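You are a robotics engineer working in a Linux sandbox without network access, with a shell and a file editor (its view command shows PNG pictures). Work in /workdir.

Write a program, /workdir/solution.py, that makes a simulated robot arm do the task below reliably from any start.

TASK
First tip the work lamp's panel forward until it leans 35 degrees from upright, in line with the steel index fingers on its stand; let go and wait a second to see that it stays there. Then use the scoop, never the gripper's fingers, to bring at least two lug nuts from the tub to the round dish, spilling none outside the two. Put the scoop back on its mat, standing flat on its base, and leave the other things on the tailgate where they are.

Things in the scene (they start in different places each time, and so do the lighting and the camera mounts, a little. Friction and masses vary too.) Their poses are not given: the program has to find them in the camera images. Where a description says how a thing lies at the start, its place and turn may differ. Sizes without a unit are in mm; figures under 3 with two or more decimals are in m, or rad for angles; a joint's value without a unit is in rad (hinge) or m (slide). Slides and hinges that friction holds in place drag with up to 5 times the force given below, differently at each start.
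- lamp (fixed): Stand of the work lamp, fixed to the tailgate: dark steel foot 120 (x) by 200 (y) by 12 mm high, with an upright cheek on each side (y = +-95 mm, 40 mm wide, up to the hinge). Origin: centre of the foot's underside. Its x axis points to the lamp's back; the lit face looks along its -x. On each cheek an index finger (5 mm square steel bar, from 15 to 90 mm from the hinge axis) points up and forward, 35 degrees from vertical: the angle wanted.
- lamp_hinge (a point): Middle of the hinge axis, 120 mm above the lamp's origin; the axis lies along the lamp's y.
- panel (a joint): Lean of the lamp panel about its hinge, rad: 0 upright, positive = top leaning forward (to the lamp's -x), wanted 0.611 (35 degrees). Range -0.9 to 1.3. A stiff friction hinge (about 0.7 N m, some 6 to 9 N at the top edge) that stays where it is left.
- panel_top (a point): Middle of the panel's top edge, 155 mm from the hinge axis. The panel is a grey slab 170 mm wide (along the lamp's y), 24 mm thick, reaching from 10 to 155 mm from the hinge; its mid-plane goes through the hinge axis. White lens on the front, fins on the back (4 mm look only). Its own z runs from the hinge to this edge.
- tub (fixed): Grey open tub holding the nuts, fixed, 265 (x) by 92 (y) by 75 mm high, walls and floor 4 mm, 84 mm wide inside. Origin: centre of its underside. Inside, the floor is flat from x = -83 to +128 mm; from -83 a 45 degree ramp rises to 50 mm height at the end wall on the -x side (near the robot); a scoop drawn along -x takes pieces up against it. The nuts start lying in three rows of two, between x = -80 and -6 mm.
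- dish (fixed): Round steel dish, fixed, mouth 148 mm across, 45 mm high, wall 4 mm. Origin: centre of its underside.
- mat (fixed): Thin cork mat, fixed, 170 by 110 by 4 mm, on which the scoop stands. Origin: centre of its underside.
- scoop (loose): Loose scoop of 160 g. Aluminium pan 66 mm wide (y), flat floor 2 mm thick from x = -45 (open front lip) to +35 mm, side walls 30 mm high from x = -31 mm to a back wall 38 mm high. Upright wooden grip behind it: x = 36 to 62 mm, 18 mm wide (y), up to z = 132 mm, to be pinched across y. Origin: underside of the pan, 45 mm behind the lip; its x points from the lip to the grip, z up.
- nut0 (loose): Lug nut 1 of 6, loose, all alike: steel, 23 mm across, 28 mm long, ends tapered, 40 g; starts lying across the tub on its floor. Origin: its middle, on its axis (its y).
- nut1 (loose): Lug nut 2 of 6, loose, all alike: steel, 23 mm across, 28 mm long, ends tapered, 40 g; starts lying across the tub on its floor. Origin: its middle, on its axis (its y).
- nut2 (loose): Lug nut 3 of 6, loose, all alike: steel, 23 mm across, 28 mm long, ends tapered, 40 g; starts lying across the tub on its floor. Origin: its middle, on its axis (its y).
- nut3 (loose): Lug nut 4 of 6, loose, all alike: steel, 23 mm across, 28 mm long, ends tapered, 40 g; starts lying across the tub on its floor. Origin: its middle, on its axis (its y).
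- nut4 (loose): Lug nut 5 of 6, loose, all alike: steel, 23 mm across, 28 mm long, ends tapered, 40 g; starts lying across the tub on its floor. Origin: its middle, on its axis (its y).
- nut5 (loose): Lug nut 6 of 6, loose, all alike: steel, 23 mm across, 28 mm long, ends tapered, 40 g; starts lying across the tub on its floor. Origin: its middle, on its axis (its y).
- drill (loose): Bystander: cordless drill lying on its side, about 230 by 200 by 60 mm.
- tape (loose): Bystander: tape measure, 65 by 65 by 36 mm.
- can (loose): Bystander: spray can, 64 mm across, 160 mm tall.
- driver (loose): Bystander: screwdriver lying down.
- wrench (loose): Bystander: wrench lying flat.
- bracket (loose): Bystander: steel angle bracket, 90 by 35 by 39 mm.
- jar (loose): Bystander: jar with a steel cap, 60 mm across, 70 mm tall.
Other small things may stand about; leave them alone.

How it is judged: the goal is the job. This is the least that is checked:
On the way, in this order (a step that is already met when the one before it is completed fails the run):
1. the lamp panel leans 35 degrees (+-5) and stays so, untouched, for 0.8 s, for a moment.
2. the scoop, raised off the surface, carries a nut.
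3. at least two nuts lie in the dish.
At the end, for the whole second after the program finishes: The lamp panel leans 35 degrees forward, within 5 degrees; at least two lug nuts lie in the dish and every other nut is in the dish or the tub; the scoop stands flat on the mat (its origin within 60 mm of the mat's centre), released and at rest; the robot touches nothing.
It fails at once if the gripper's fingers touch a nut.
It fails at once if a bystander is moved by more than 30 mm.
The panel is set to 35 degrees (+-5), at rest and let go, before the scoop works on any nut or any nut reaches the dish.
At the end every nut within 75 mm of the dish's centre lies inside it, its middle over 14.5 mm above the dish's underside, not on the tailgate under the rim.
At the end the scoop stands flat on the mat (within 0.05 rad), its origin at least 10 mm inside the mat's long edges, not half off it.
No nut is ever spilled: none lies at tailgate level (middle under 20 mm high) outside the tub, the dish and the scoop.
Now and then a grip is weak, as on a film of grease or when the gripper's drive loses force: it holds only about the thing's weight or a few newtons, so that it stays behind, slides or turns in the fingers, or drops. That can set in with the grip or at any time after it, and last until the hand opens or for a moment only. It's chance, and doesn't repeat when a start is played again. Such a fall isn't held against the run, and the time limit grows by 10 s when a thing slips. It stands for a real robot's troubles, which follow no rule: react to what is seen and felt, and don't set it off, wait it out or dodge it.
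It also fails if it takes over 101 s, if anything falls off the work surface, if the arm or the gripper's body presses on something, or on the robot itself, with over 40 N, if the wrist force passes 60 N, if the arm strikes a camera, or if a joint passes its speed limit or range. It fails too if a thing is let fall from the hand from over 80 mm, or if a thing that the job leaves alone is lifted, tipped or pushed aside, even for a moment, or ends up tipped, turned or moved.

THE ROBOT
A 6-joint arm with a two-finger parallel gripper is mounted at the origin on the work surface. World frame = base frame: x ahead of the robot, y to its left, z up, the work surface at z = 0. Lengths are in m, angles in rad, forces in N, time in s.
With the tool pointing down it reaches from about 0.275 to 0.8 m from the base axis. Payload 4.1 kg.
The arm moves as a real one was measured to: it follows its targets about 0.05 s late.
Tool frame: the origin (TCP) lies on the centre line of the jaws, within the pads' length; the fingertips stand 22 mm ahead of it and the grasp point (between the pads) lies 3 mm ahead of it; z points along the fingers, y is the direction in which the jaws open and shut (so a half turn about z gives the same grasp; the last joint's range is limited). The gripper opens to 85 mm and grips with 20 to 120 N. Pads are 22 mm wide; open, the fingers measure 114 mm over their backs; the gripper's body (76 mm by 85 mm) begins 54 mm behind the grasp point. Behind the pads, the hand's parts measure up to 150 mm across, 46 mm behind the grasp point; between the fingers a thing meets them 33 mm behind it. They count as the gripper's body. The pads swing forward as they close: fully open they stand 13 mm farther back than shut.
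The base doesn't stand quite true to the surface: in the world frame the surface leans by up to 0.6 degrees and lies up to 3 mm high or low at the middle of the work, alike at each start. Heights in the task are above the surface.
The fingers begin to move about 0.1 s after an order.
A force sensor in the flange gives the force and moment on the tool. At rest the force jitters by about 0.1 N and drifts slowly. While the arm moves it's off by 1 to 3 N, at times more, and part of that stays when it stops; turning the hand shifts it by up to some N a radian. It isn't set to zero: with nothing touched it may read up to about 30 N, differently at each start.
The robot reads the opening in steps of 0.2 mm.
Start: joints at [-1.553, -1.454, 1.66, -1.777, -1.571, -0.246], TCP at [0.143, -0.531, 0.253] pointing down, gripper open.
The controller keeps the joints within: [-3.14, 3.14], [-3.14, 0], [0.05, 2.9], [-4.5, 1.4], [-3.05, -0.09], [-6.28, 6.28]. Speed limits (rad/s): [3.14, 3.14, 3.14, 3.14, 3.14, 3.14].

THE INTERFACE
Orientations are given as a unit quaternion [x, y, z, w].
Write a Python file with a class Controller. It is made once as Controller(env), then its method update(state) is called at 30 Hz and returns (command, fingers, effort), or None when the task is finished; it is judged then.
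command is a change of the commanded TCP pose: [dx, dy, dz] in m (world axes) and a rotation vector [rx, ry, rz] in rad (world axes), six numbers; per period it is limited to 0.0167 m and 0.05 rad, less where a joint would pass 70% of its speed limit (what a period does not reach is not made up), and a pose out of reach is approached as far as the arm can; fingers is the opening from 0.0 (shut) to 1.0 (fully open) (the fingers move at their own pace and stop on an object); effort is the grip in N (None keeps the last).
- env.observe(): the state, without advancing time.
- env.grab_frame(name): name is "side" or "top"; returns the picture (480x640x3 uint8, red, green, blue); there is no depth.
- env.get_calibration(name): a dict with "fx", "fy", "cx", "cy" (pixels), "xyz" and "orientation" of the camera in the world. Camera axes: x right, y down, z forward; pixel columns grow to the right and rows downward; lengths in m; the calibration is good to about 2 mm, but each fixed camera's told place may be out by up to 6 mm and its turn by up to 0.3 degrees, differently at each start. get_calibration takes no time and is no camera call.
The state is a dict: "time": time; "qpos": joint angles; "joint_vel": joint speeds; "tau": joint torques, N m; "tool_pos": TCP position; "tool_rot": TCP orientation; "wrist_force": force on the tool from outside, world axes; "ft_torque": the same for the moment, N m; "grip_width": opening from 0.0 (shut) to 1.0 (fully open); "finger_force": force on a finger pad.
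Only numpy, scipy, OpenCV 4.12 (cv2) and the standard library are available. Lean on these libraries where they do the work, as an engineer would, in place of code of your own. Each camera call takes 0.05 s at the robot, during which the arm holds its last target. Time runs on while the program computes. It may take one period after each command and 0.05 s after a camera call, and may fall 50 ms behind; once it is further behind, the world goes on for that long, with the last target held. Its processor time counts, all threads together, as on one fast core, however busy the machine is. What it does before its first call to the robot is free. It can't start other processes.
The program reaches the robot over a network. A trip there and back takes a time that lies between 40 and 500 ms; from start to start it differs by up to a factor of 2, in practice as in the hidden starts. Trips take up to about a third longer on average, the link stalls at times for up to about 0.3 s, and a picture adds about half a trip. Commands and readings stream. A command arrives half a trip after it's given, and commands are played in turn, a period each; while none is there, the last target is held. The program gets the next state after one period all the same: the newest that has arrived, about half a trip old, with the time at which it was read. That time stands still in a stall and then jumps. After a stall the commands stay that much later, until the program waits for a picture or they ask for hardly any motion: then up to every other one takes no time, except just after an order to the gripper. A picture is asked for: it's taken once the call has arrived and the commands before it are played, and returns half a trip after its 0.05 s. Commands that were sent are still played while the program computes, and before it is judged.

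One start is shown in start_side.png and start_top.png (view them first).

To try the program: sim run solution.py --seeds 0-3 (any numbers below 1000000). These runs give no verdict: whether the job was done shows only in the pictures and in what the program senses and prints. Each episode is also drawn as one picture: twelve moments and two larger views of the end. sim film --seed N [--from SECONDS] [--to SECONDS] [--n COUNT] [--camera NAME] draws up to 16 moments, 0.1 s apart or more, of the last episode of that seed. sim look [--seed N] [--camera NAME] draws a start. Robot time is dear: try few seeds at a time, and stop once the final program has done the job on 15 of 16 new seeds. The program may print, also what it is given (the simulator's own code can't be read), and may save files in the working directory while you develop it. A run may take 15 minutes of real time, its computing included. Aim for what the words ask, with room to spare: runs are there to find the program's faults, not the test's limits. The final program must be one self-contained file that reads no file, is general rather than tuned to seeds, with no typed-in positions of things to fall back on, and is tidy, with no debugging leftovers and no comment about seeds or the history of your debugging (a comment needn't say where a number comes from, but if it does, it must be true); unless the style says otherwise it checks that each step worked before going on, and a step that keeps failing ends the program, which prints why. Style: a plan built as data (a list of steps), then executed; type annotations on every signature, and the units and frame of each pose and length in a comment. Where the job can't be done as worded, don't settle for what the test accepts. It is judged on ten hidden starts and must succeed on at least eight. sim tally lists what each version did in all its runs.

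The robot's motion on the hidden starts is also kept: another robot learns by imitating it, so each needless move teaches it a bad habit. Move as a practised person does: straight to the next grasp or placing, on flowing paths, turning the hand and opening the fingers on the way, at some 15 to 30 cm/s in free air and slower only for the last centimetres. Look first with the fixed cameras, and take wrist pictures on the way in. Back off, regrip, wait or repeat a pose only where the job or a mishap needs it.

View /workdir/start_side.png

View /workdir/start_top.png

```bash
cd /workdir; ls -la; sim --help; sim run --help; sim look --help; sim film --help; nproc; python3 -V; python3 -c "import matplotlib; print(1)"
```

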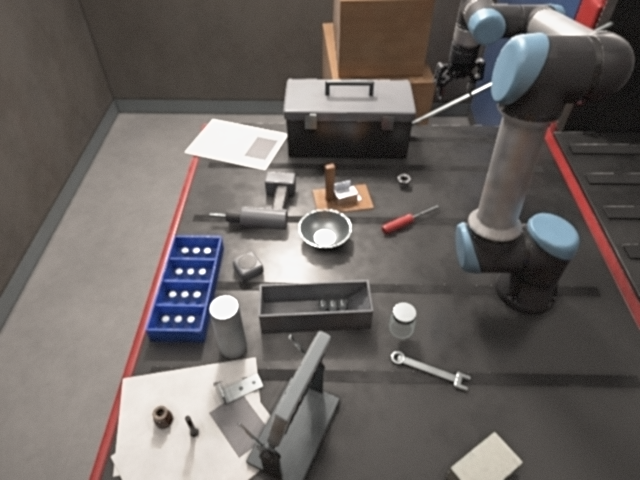

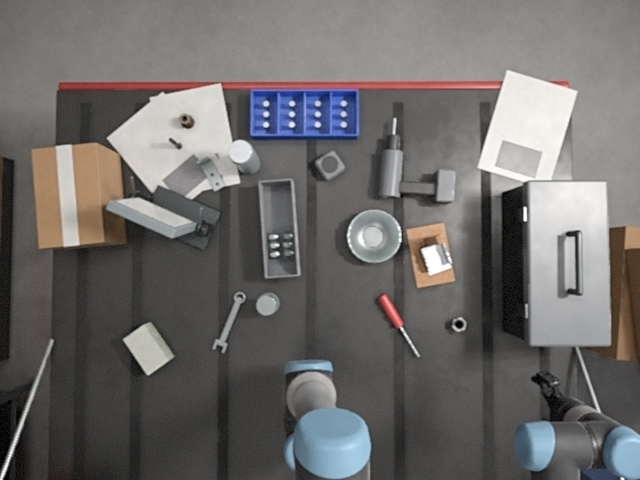

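```text
total 812
drwxr-xr-x  3 agent agent   4096 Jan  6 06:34 .
drwxr-xr-x 23 root  root    4096 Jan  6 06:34 ..
drwxr-xr-x  2 agent agent   4096 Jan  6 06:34 pics
-rw-r--r--  1 agent agent 403778 Jan  1  1970 start_side.png
-rw-r--r--  1 agent agent 410764 Jan  1  1970 start_top.png
usage: sim [-h] {run,look,film,tally} ...

positional arguments:
  {run,look,film,tally}

options:
  -h, --help            show this help message and exit
usage: sim run [-h] [--seeds SEEDS] [--film] program

positional arguments:
  program

options:
  -h, --help     show this help message and exit
  --seeds SEEDS
  --film
usage: sim look [-h] [--seed SEED] [--camera CAMERA]

options:
  -h, --help       show this help message and exit
  --seed SEED
  --camera CAMERA
usage: sim film [-h] [--seed SEED] [--from START] [--to STOP] [--n N]
                [--camera CAMERA]

options:
  -h, --help       show this help message and exit
  --seed SEED
  --from START
  --to STOP
  --n N
  --camera CAMERA
4
Python 3.13.15
Traceback (most recent call last):
  File "<string>", line 1, in <module>
    import matplotlib; print(1)
    ^^^^^^^^^^^^^^^^^
ModuleNotFoundError: No module named 'matplotlib'
```

```bash
cd /workdir; mkdir -p data; cat > cap.py <<'E'
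import numpy as np, cv2, json, os, time
class Controller:
    def __init__(s, env):
        s.env=env
    def update(s, st):
        e=s.env
        k=len([f for f in os.listdir('/workdir/data') if f.endswith('.json')])
        d={}
        t0=st['time']
        for n in ('top','side'):
            im=e.grab_frame(n); cv2.imwrite(f'/workdir/data/{k}_{n}.png',im[...,::-1])
            d[n]={a:np.asarray(b).tolist() for a,b in e.get_calibration(n).items()}
        json.dump(d,open(f'/workdir/data/{k}.json','w'))
        print(k,d); print(st); print(e.observe()['time'])
        return None
E
time sim run cap.py --seeds 0-1; sim look --seed 2; ls pics data; sim tally
```

```text
seed 0: ran (1.92 s)
  peaks (forces smoothed over 0.04 s; joint_speed as a share of its limit): {'wrist_N': 0.02, 'joint_speed': 0.0}
  printed:
    0 {'top': {'fx': 458.1709153705183, 'fy': 458.1709153705183, 'cx': 315.16451951019906, 'cy': 239.4717483560145, 'xyz': [0.44437743782197586, -0.008717330396868334, 1.3078799602781035], 'orientation': [-0.7040978429063448, 0.7090458129332279, -0.03052183266792062, 0.02384702302346859]}, 'side': {'fx': 490.38339430310504, 'fy': 490.38339430310504, 'cx': 320.4531363259691, 'cy': 239.31824959329234, 'xyz': [0.5067485439159041, 0.7851348705678054, 0.9791354876266467], 'orientation': [-0.024626287110152058, 0.9243480202808261, -0.3807492094326314, 0.0020791590876895307]}}
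    {'time': 0.0, 'qpos': array([-1.553112, -1.4535  ,  1.66002 , -1.777296, -1.5708  , -0.24612 ]), 'joint_vel': array([ 3.97030716e-04, -2.46503434e-04, -1.05906646e-03, -2.45107067e-04,
           -5.25608332e-04,  9.65507193e-05]), 'tau': array([ 1.09419962e-01, -2.82394396e+01, -2.26363063e+01, -2.50510832e+00,
            1.23392935e-03,  2.06278538e-03]), 'tool_pos': array([ 0.14341048, -0.5309488 ,  0.25329605]), 'tool_rot': array([ 7.93963206e-01, -6.07965811e-01, -7.75894753e-06, -6.81663333e-06]), 'wrist_force': array([  3.4243768 ,   6.40836966, -10.72296501]), 'ft_torque': array([ 0.21869604, -0.01324236,  0.0625743 ]), 'finger_force': 0.0, 'grip_width': 1.0000819672131147}
    0.55
seed 1: ran (1.8 s)
  peaks (forces smoothed over 0.04 s; joint_speed as a share of its limit): {'wrist_N': 0.02, 'joint_speed': 0.0}
  printed:
    0 {'top': {'fx': 458.1709153705183, 'fy': 458.1709153705183, 'cx': 315.16451951019906, 'cy': 239.4717483560145, 'xyz': [0.42686036890083484, 0.0020036977602122946, 1.3288549382800317], 'orientation': [-0.6993633509481442, 0.7134445396106287, -0.032590780808601616, 0.028733834701388992]}, 'side': {'fx': 490.38339430310504, 'fy': 490.38339430310504, 'cx': 320.4531363259691, 'cy': 239.31824959329234, 'xyz': [0.5063076891014229, 0.7995652790787867, 0.993452017076669], 'orientation': [-0.002720274380588569, 0.9259204488875705, -0.3775901342776953, 0.009466410897806919]}}
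    {'time': 0.0, 'qpos': array([-1.5531  , -1.4535  ,  1.659996, -1.777308, -1.5708  , -0.246096]), 'joint_vel': array([-2.24336311e-04,  1.91516984e-04, -9.26539582e-04,  9.14637446e-05,
            1.20346215e-03,  8.80573213e-04]), 'tau': array([ 1.10540270e-01, -2.82462141e+01, -2.26337493e+01, -2.50434110e+00,
            6.94276970e-03,  4.80723364e-03]), 'tool_pos': array([ 0.14341705, -0.53095806,  0.25330886]), 'tool_rot': array([ 7.93959558e-01, -6.07970574e-01,  3.43557645e-06,  7.27889160e-06]), 'wrist_force': array([ 0.90643873, -6.23283388, -2.76839499]), 'ft_torque': array([ 0.0200239 , -0.00163845,  0.01974523]), 'finger_force': 0.0, 'grip_width': 1.0000819672131147}
    0.4333
2 run
picture: /workdir/pics/look_1.png
data:
0.json
0_side.png
0_top.png

pics:
look_1.png
version 1, cap.py: 2 runs, on seeds 0-1; peak wrist force 0 N, highest fall 0 mm, largest shift of a thing to be left alone 0 mm
The program as it stands hasn't run.

real	0m8.646s
user	0m0.049s
sys	0m0.022s
```

View /workdir/pics/look_1.png

```bash
cd /workdir; python3 -c "
import cv2
print(cv2.imread('pics/look_1.png').shape)
for n in ('top','side'):
    im=cv2.imread(f'start_{n}.png')
    c=im[130:340,90:480] if n=='top' else im[150:480,190:430]
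    cv2.imwrite(f'/tmp/z_{n}.png',cv2.resize(c,None,fx=4,fy=4,interpolation=cv2.INTER_CUBIC))
"
```

View /tmp/z_top.png

View /tmp/z_side.png

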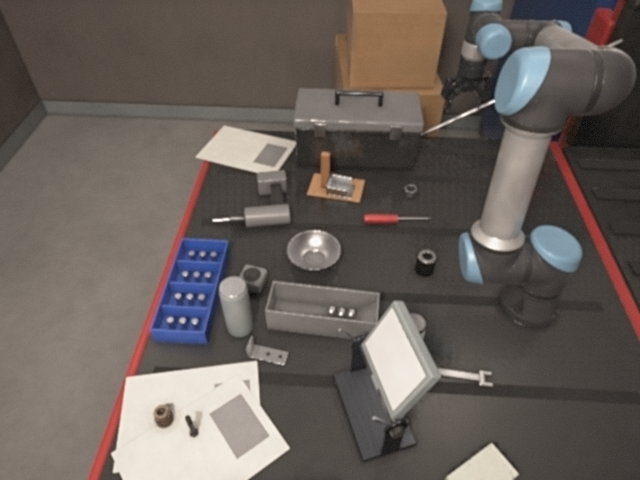

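```text
(480, 640, 3)
```

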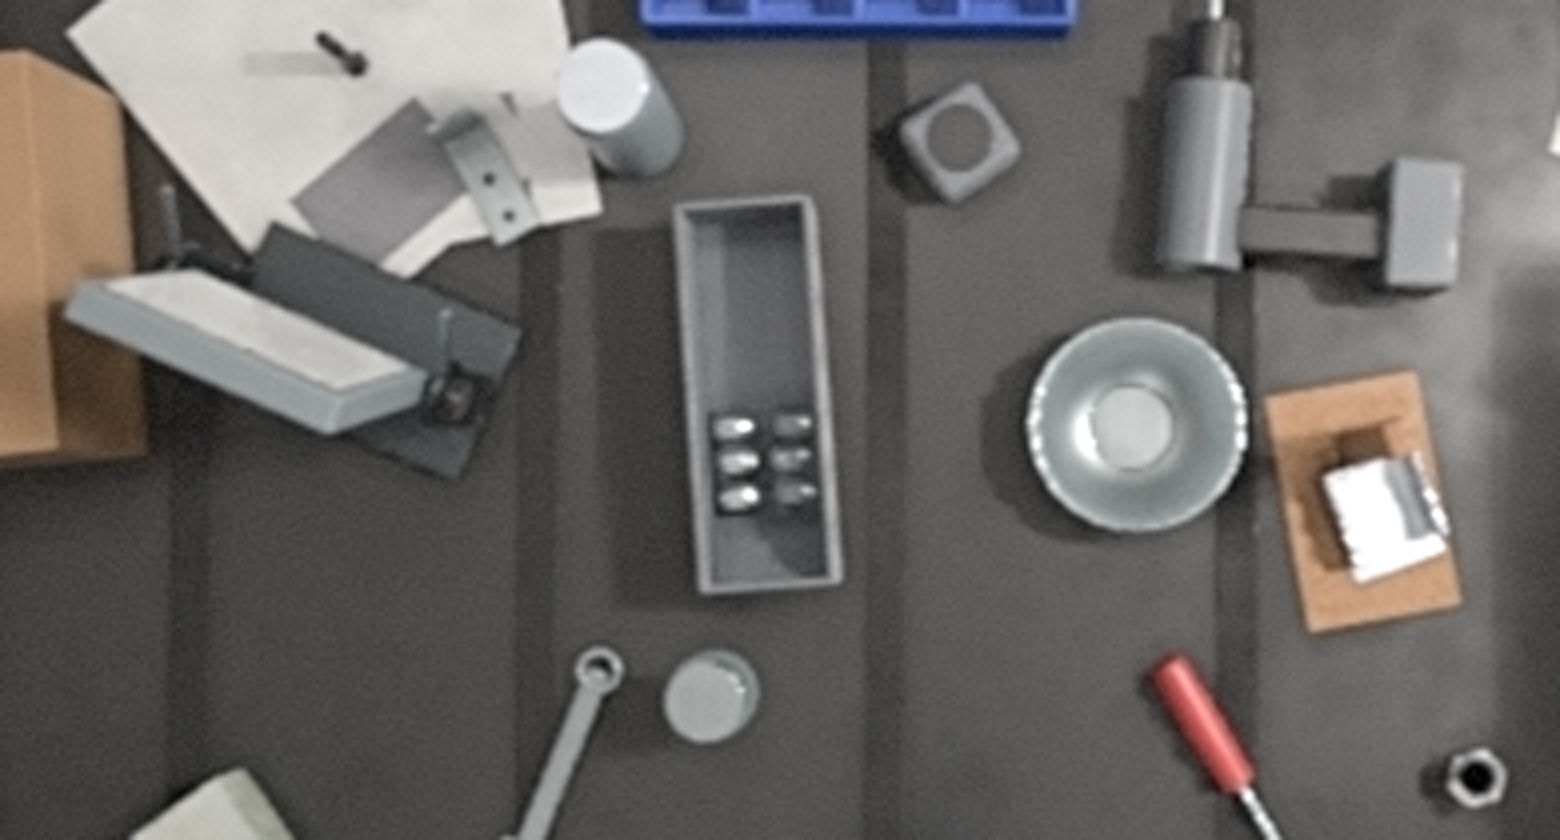

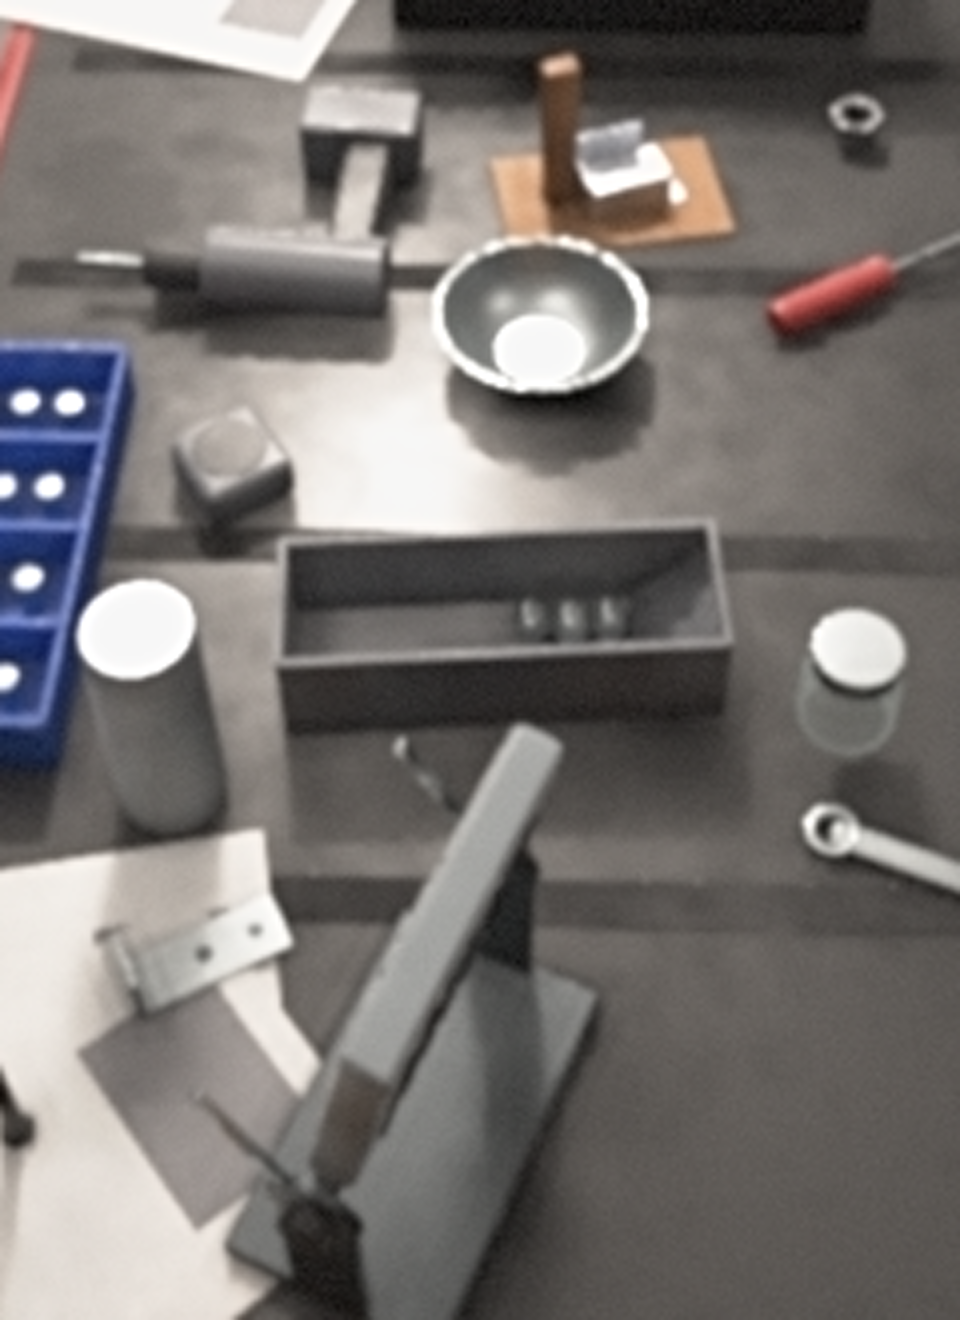

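```bash
cd /workdir; rm data/*; cat > cap.py <<'E'
import numpy as np, cv2, json, os, time
class Controller:
    def __init__(s, env):
        s.env=env
    def update(s, st):
        e=s.env
        k='h%d'%(e.get_calibration('top')['xyz'][0]*1e8)
        d={}
        for n in ('top','side'):
            im=e.grab_frame(n); cv2.imwrite(f'/workdir/data/{k}_{n}.png',im[...,::-1])
            d[n]={a:np.asarray(b).tolist() for a,b in e.get_calibration(n).items()}
        json.dump(d,open(f'/workdir/data/{k}.json','w'))
        print('KEY',k,e.observe()['time'])
        return None
E
sim run cap.py --seeds 0-23 > /tmp/o.txt; python3 - <<'E'
import re,os
t=open('/tmp/o.txt').read()
for s,k,tt in re.findall(r'seed (\d+):.*?KEY (h\d+) (\S+)',t,re.S):
    print(s,tt,end='; ')
    for suf in ('.json','_top.png','_side.png'): os.rename(f'data/{k}{suf}',f'data/{s}{suf}')
import cv2,numpy as np
for n in ('top','side'):
  for b in (0,1):
    ims=[cv2.imread(f'data/{i}_{n}.png') for i in range(12*b,12*b+12)]
    ims=[i[70:370,60:540] if n=='top' else i[120:480,120:520] for i in ims]
    cv2.imwrite(f'/tmp/m_{n}{b}.png',np.vstack([np.hstack(ims[r*4:r*4+4]) for r in range(3)]))
E
```

View /tmp/m_top0.png

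View /tmp/m_side0.png

View /tmp/m_top1.png

View /tmp/m_side1.png

```text
0 0.55; 1 0.4333; 2 0.3167; 3 0.4917; 4 0.3333; 5 0.5083; 6 0.4667; 7 0.4417; 8 0.4083; 9 0.3417; 10 0.475; 11 0.3583; 12 0.4167; 13 0.3667; 14 0.4667; 15 0.3833; 16 0.35; 17 0.3583; 18 0.425; 19 0.525; 20 0.3833; 21 0.4833; 22 0.5; 23 0.3;
```

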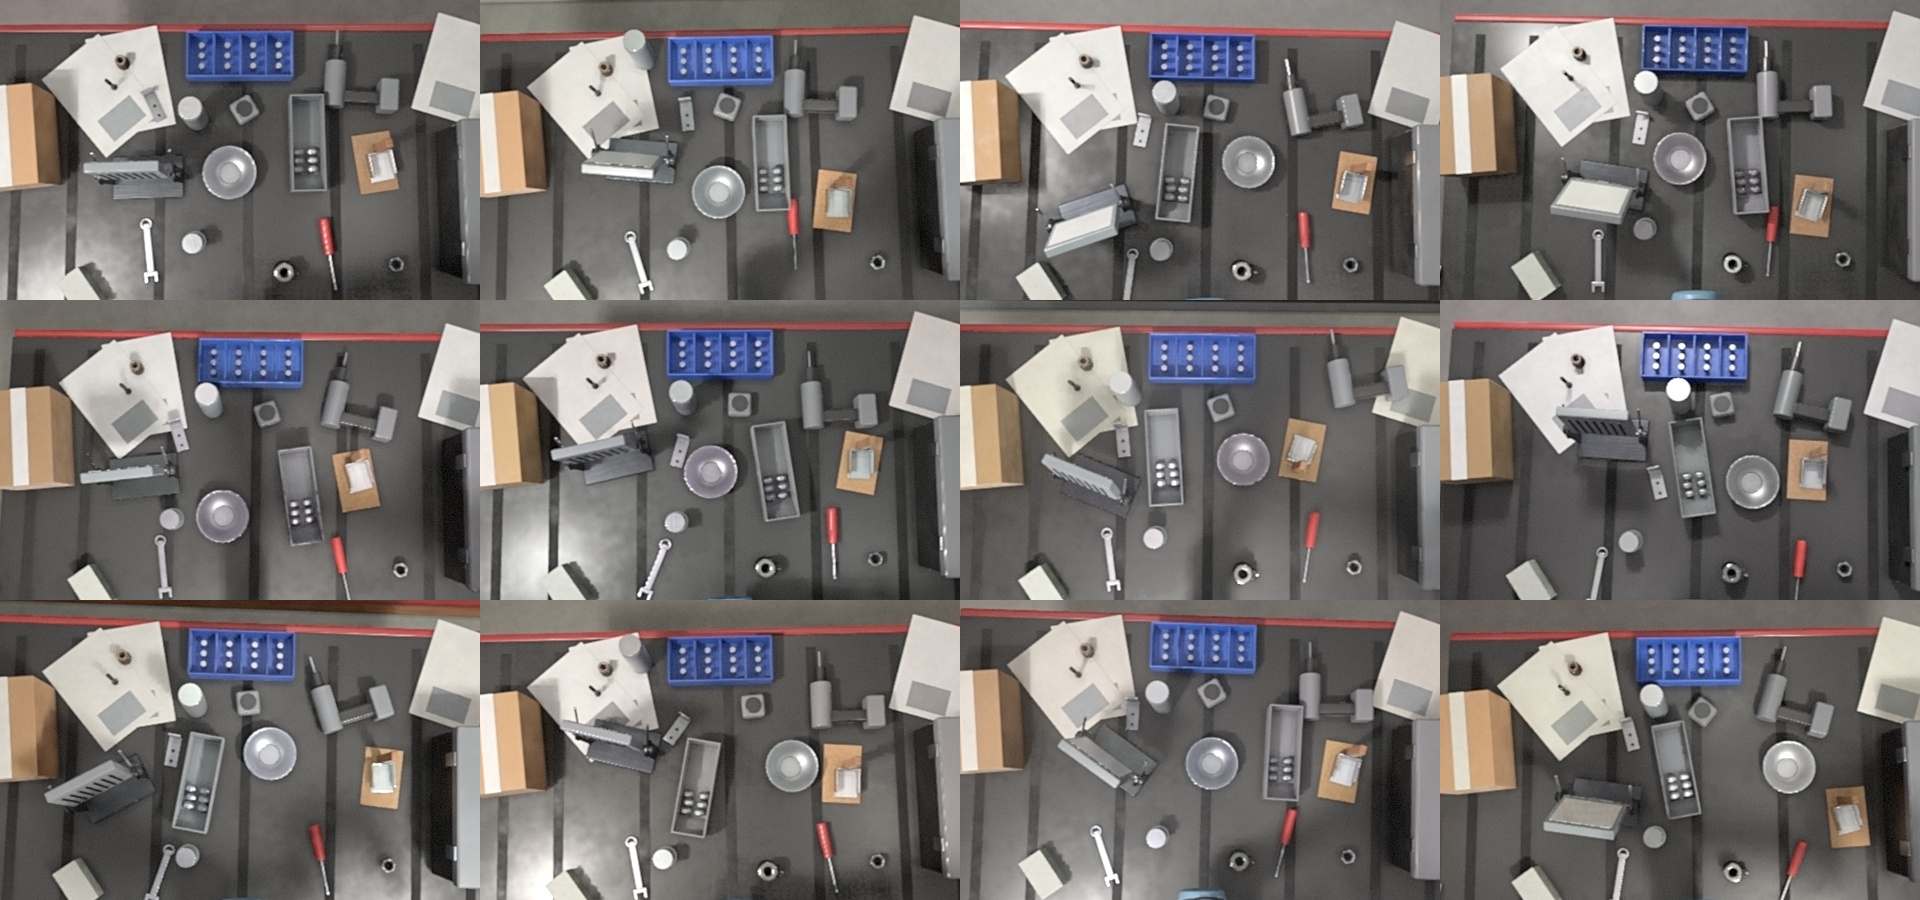

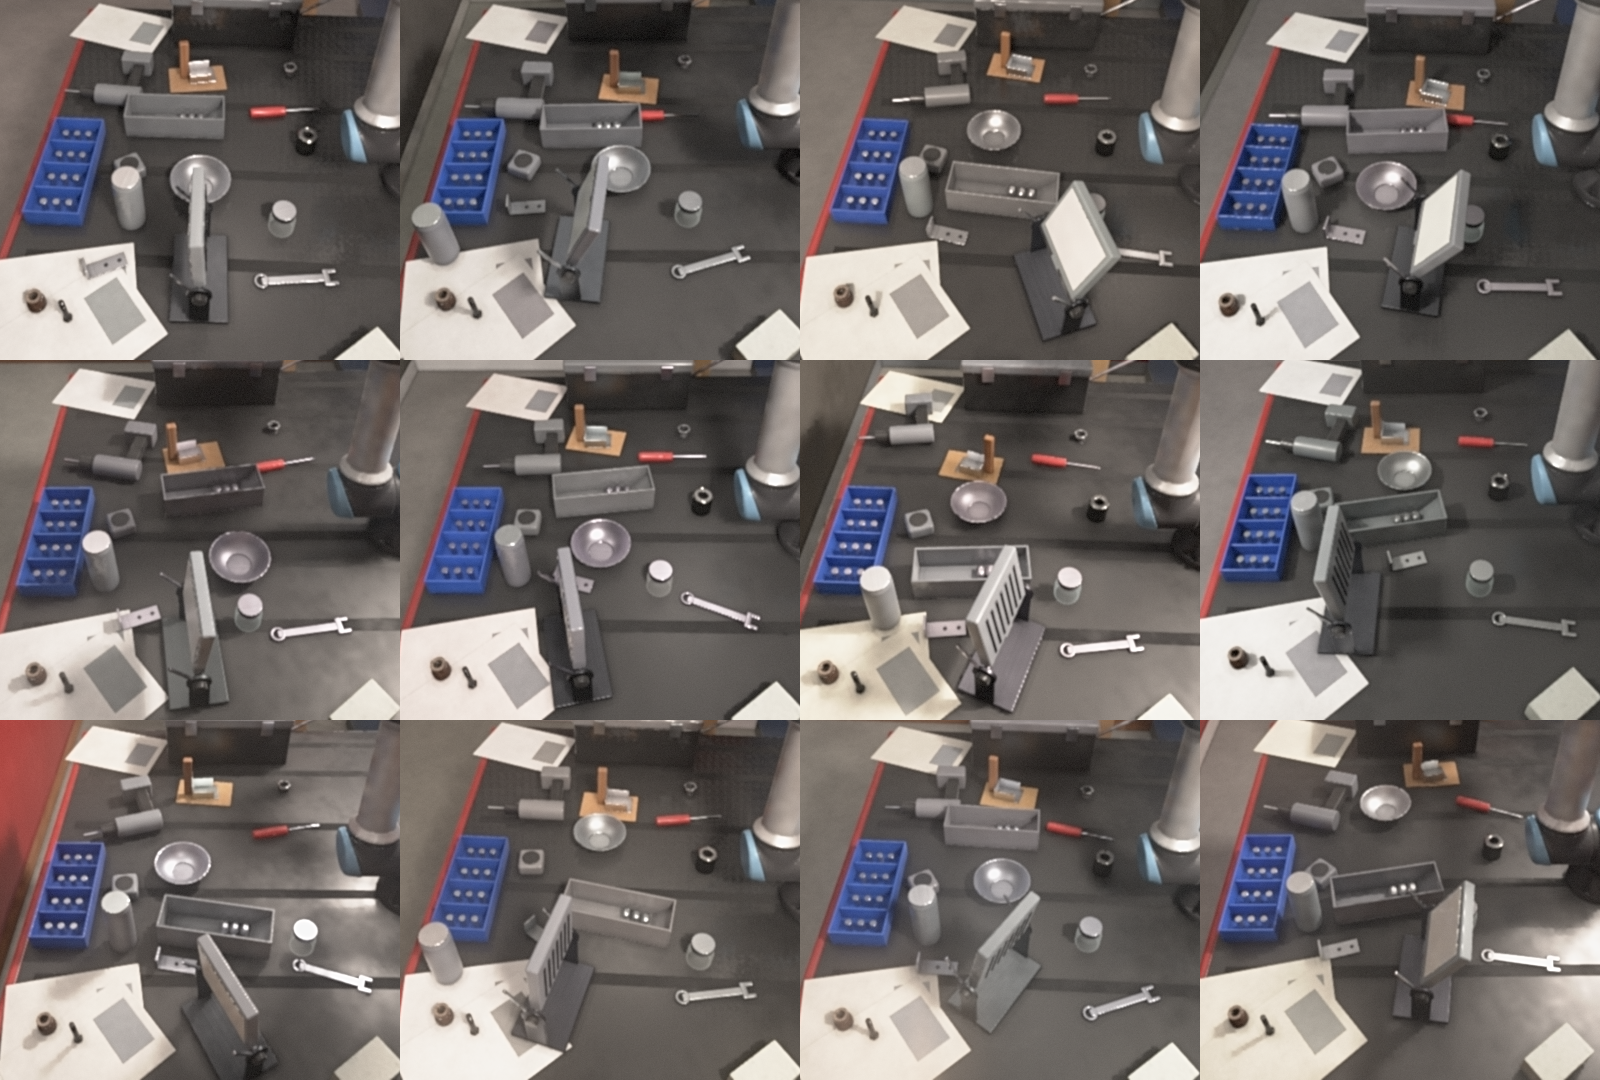

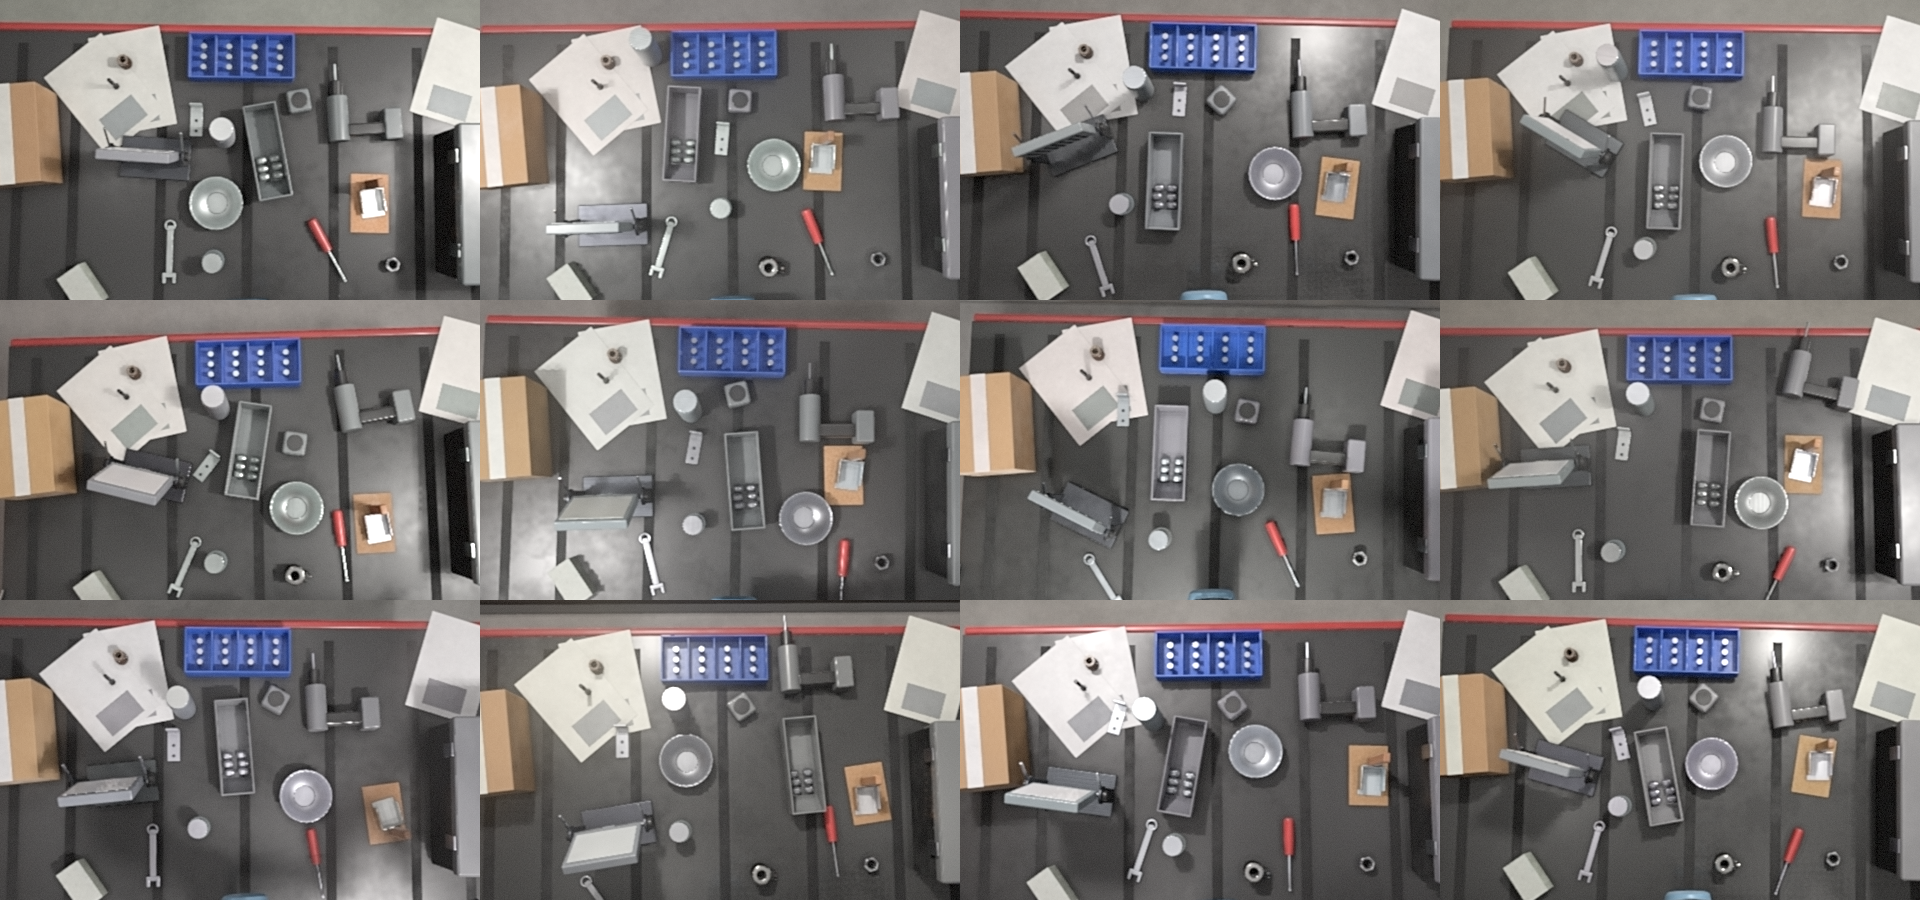

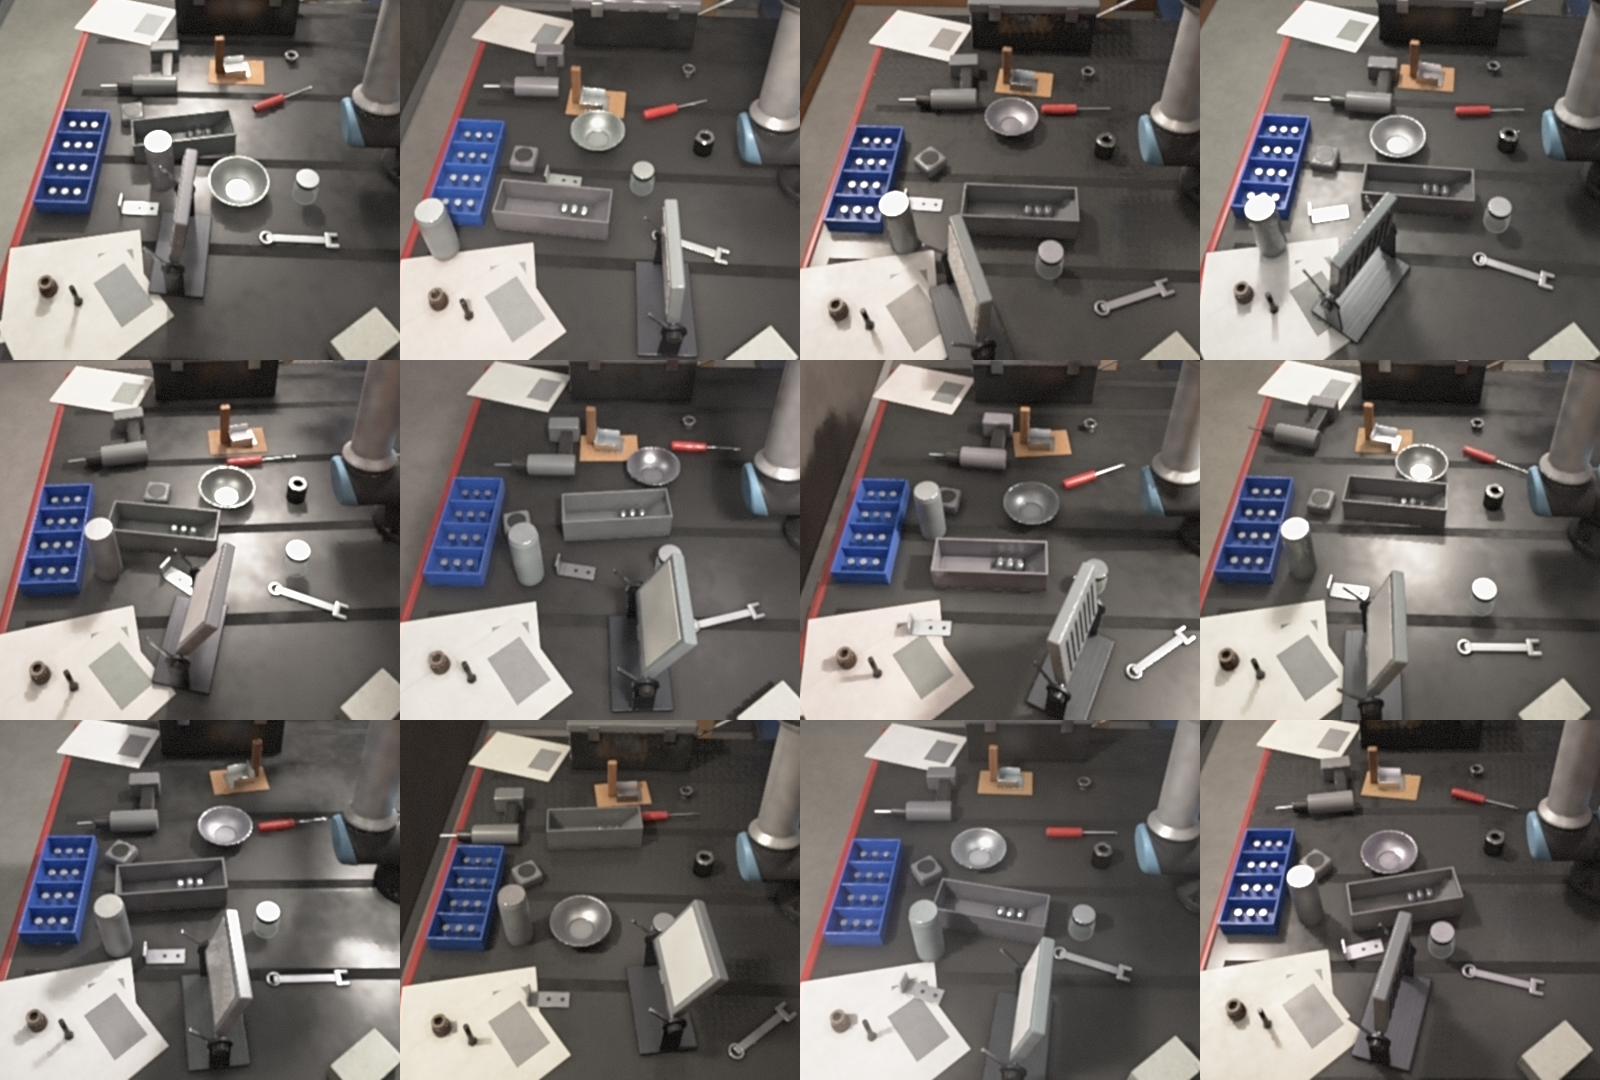

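```bash
cd /workdir; cat > /tmp/crop.py <<'E'
import cv2,numpy as np
def crop(f,x,y,w,h,s=5,g=0.7):
    im=cv2.imread(f)[y:y+h,x:x+w]
    im=(255*(im/255.)**g).astype(np.uint8)
    return cv2.resize(im,None,fx=s,fy=s,interpolation=cv2.INTER_CUBIC)
a=np.hstack([crop('data/2_side.png',320,280,130,190),crop('data/6_side.png',260,290,130,190),crop('data/17_side.png',300,290,130,190)])
cv2.imwrite('/tmp/a.png',a)
b=np.vstack([np.hstack([crop('data/2_side.png',290,140,90,140,6),crop('data/6_side.png',250,170,90,140,6),crop('data/13_side.png',270,160,90,140,6)]),
np.hstack([crop('data/2_top.png',410,210,90,90,6),crop('data/6_top.png',360,180,90,90,6),crop('data/13_top.png',360,190,90,90,6)])])
cv2.imwrite('/tmp/b.png',b)
E
python3 /tmp/crop.py
```

View /tmp/a.png

View /tmp/b.png

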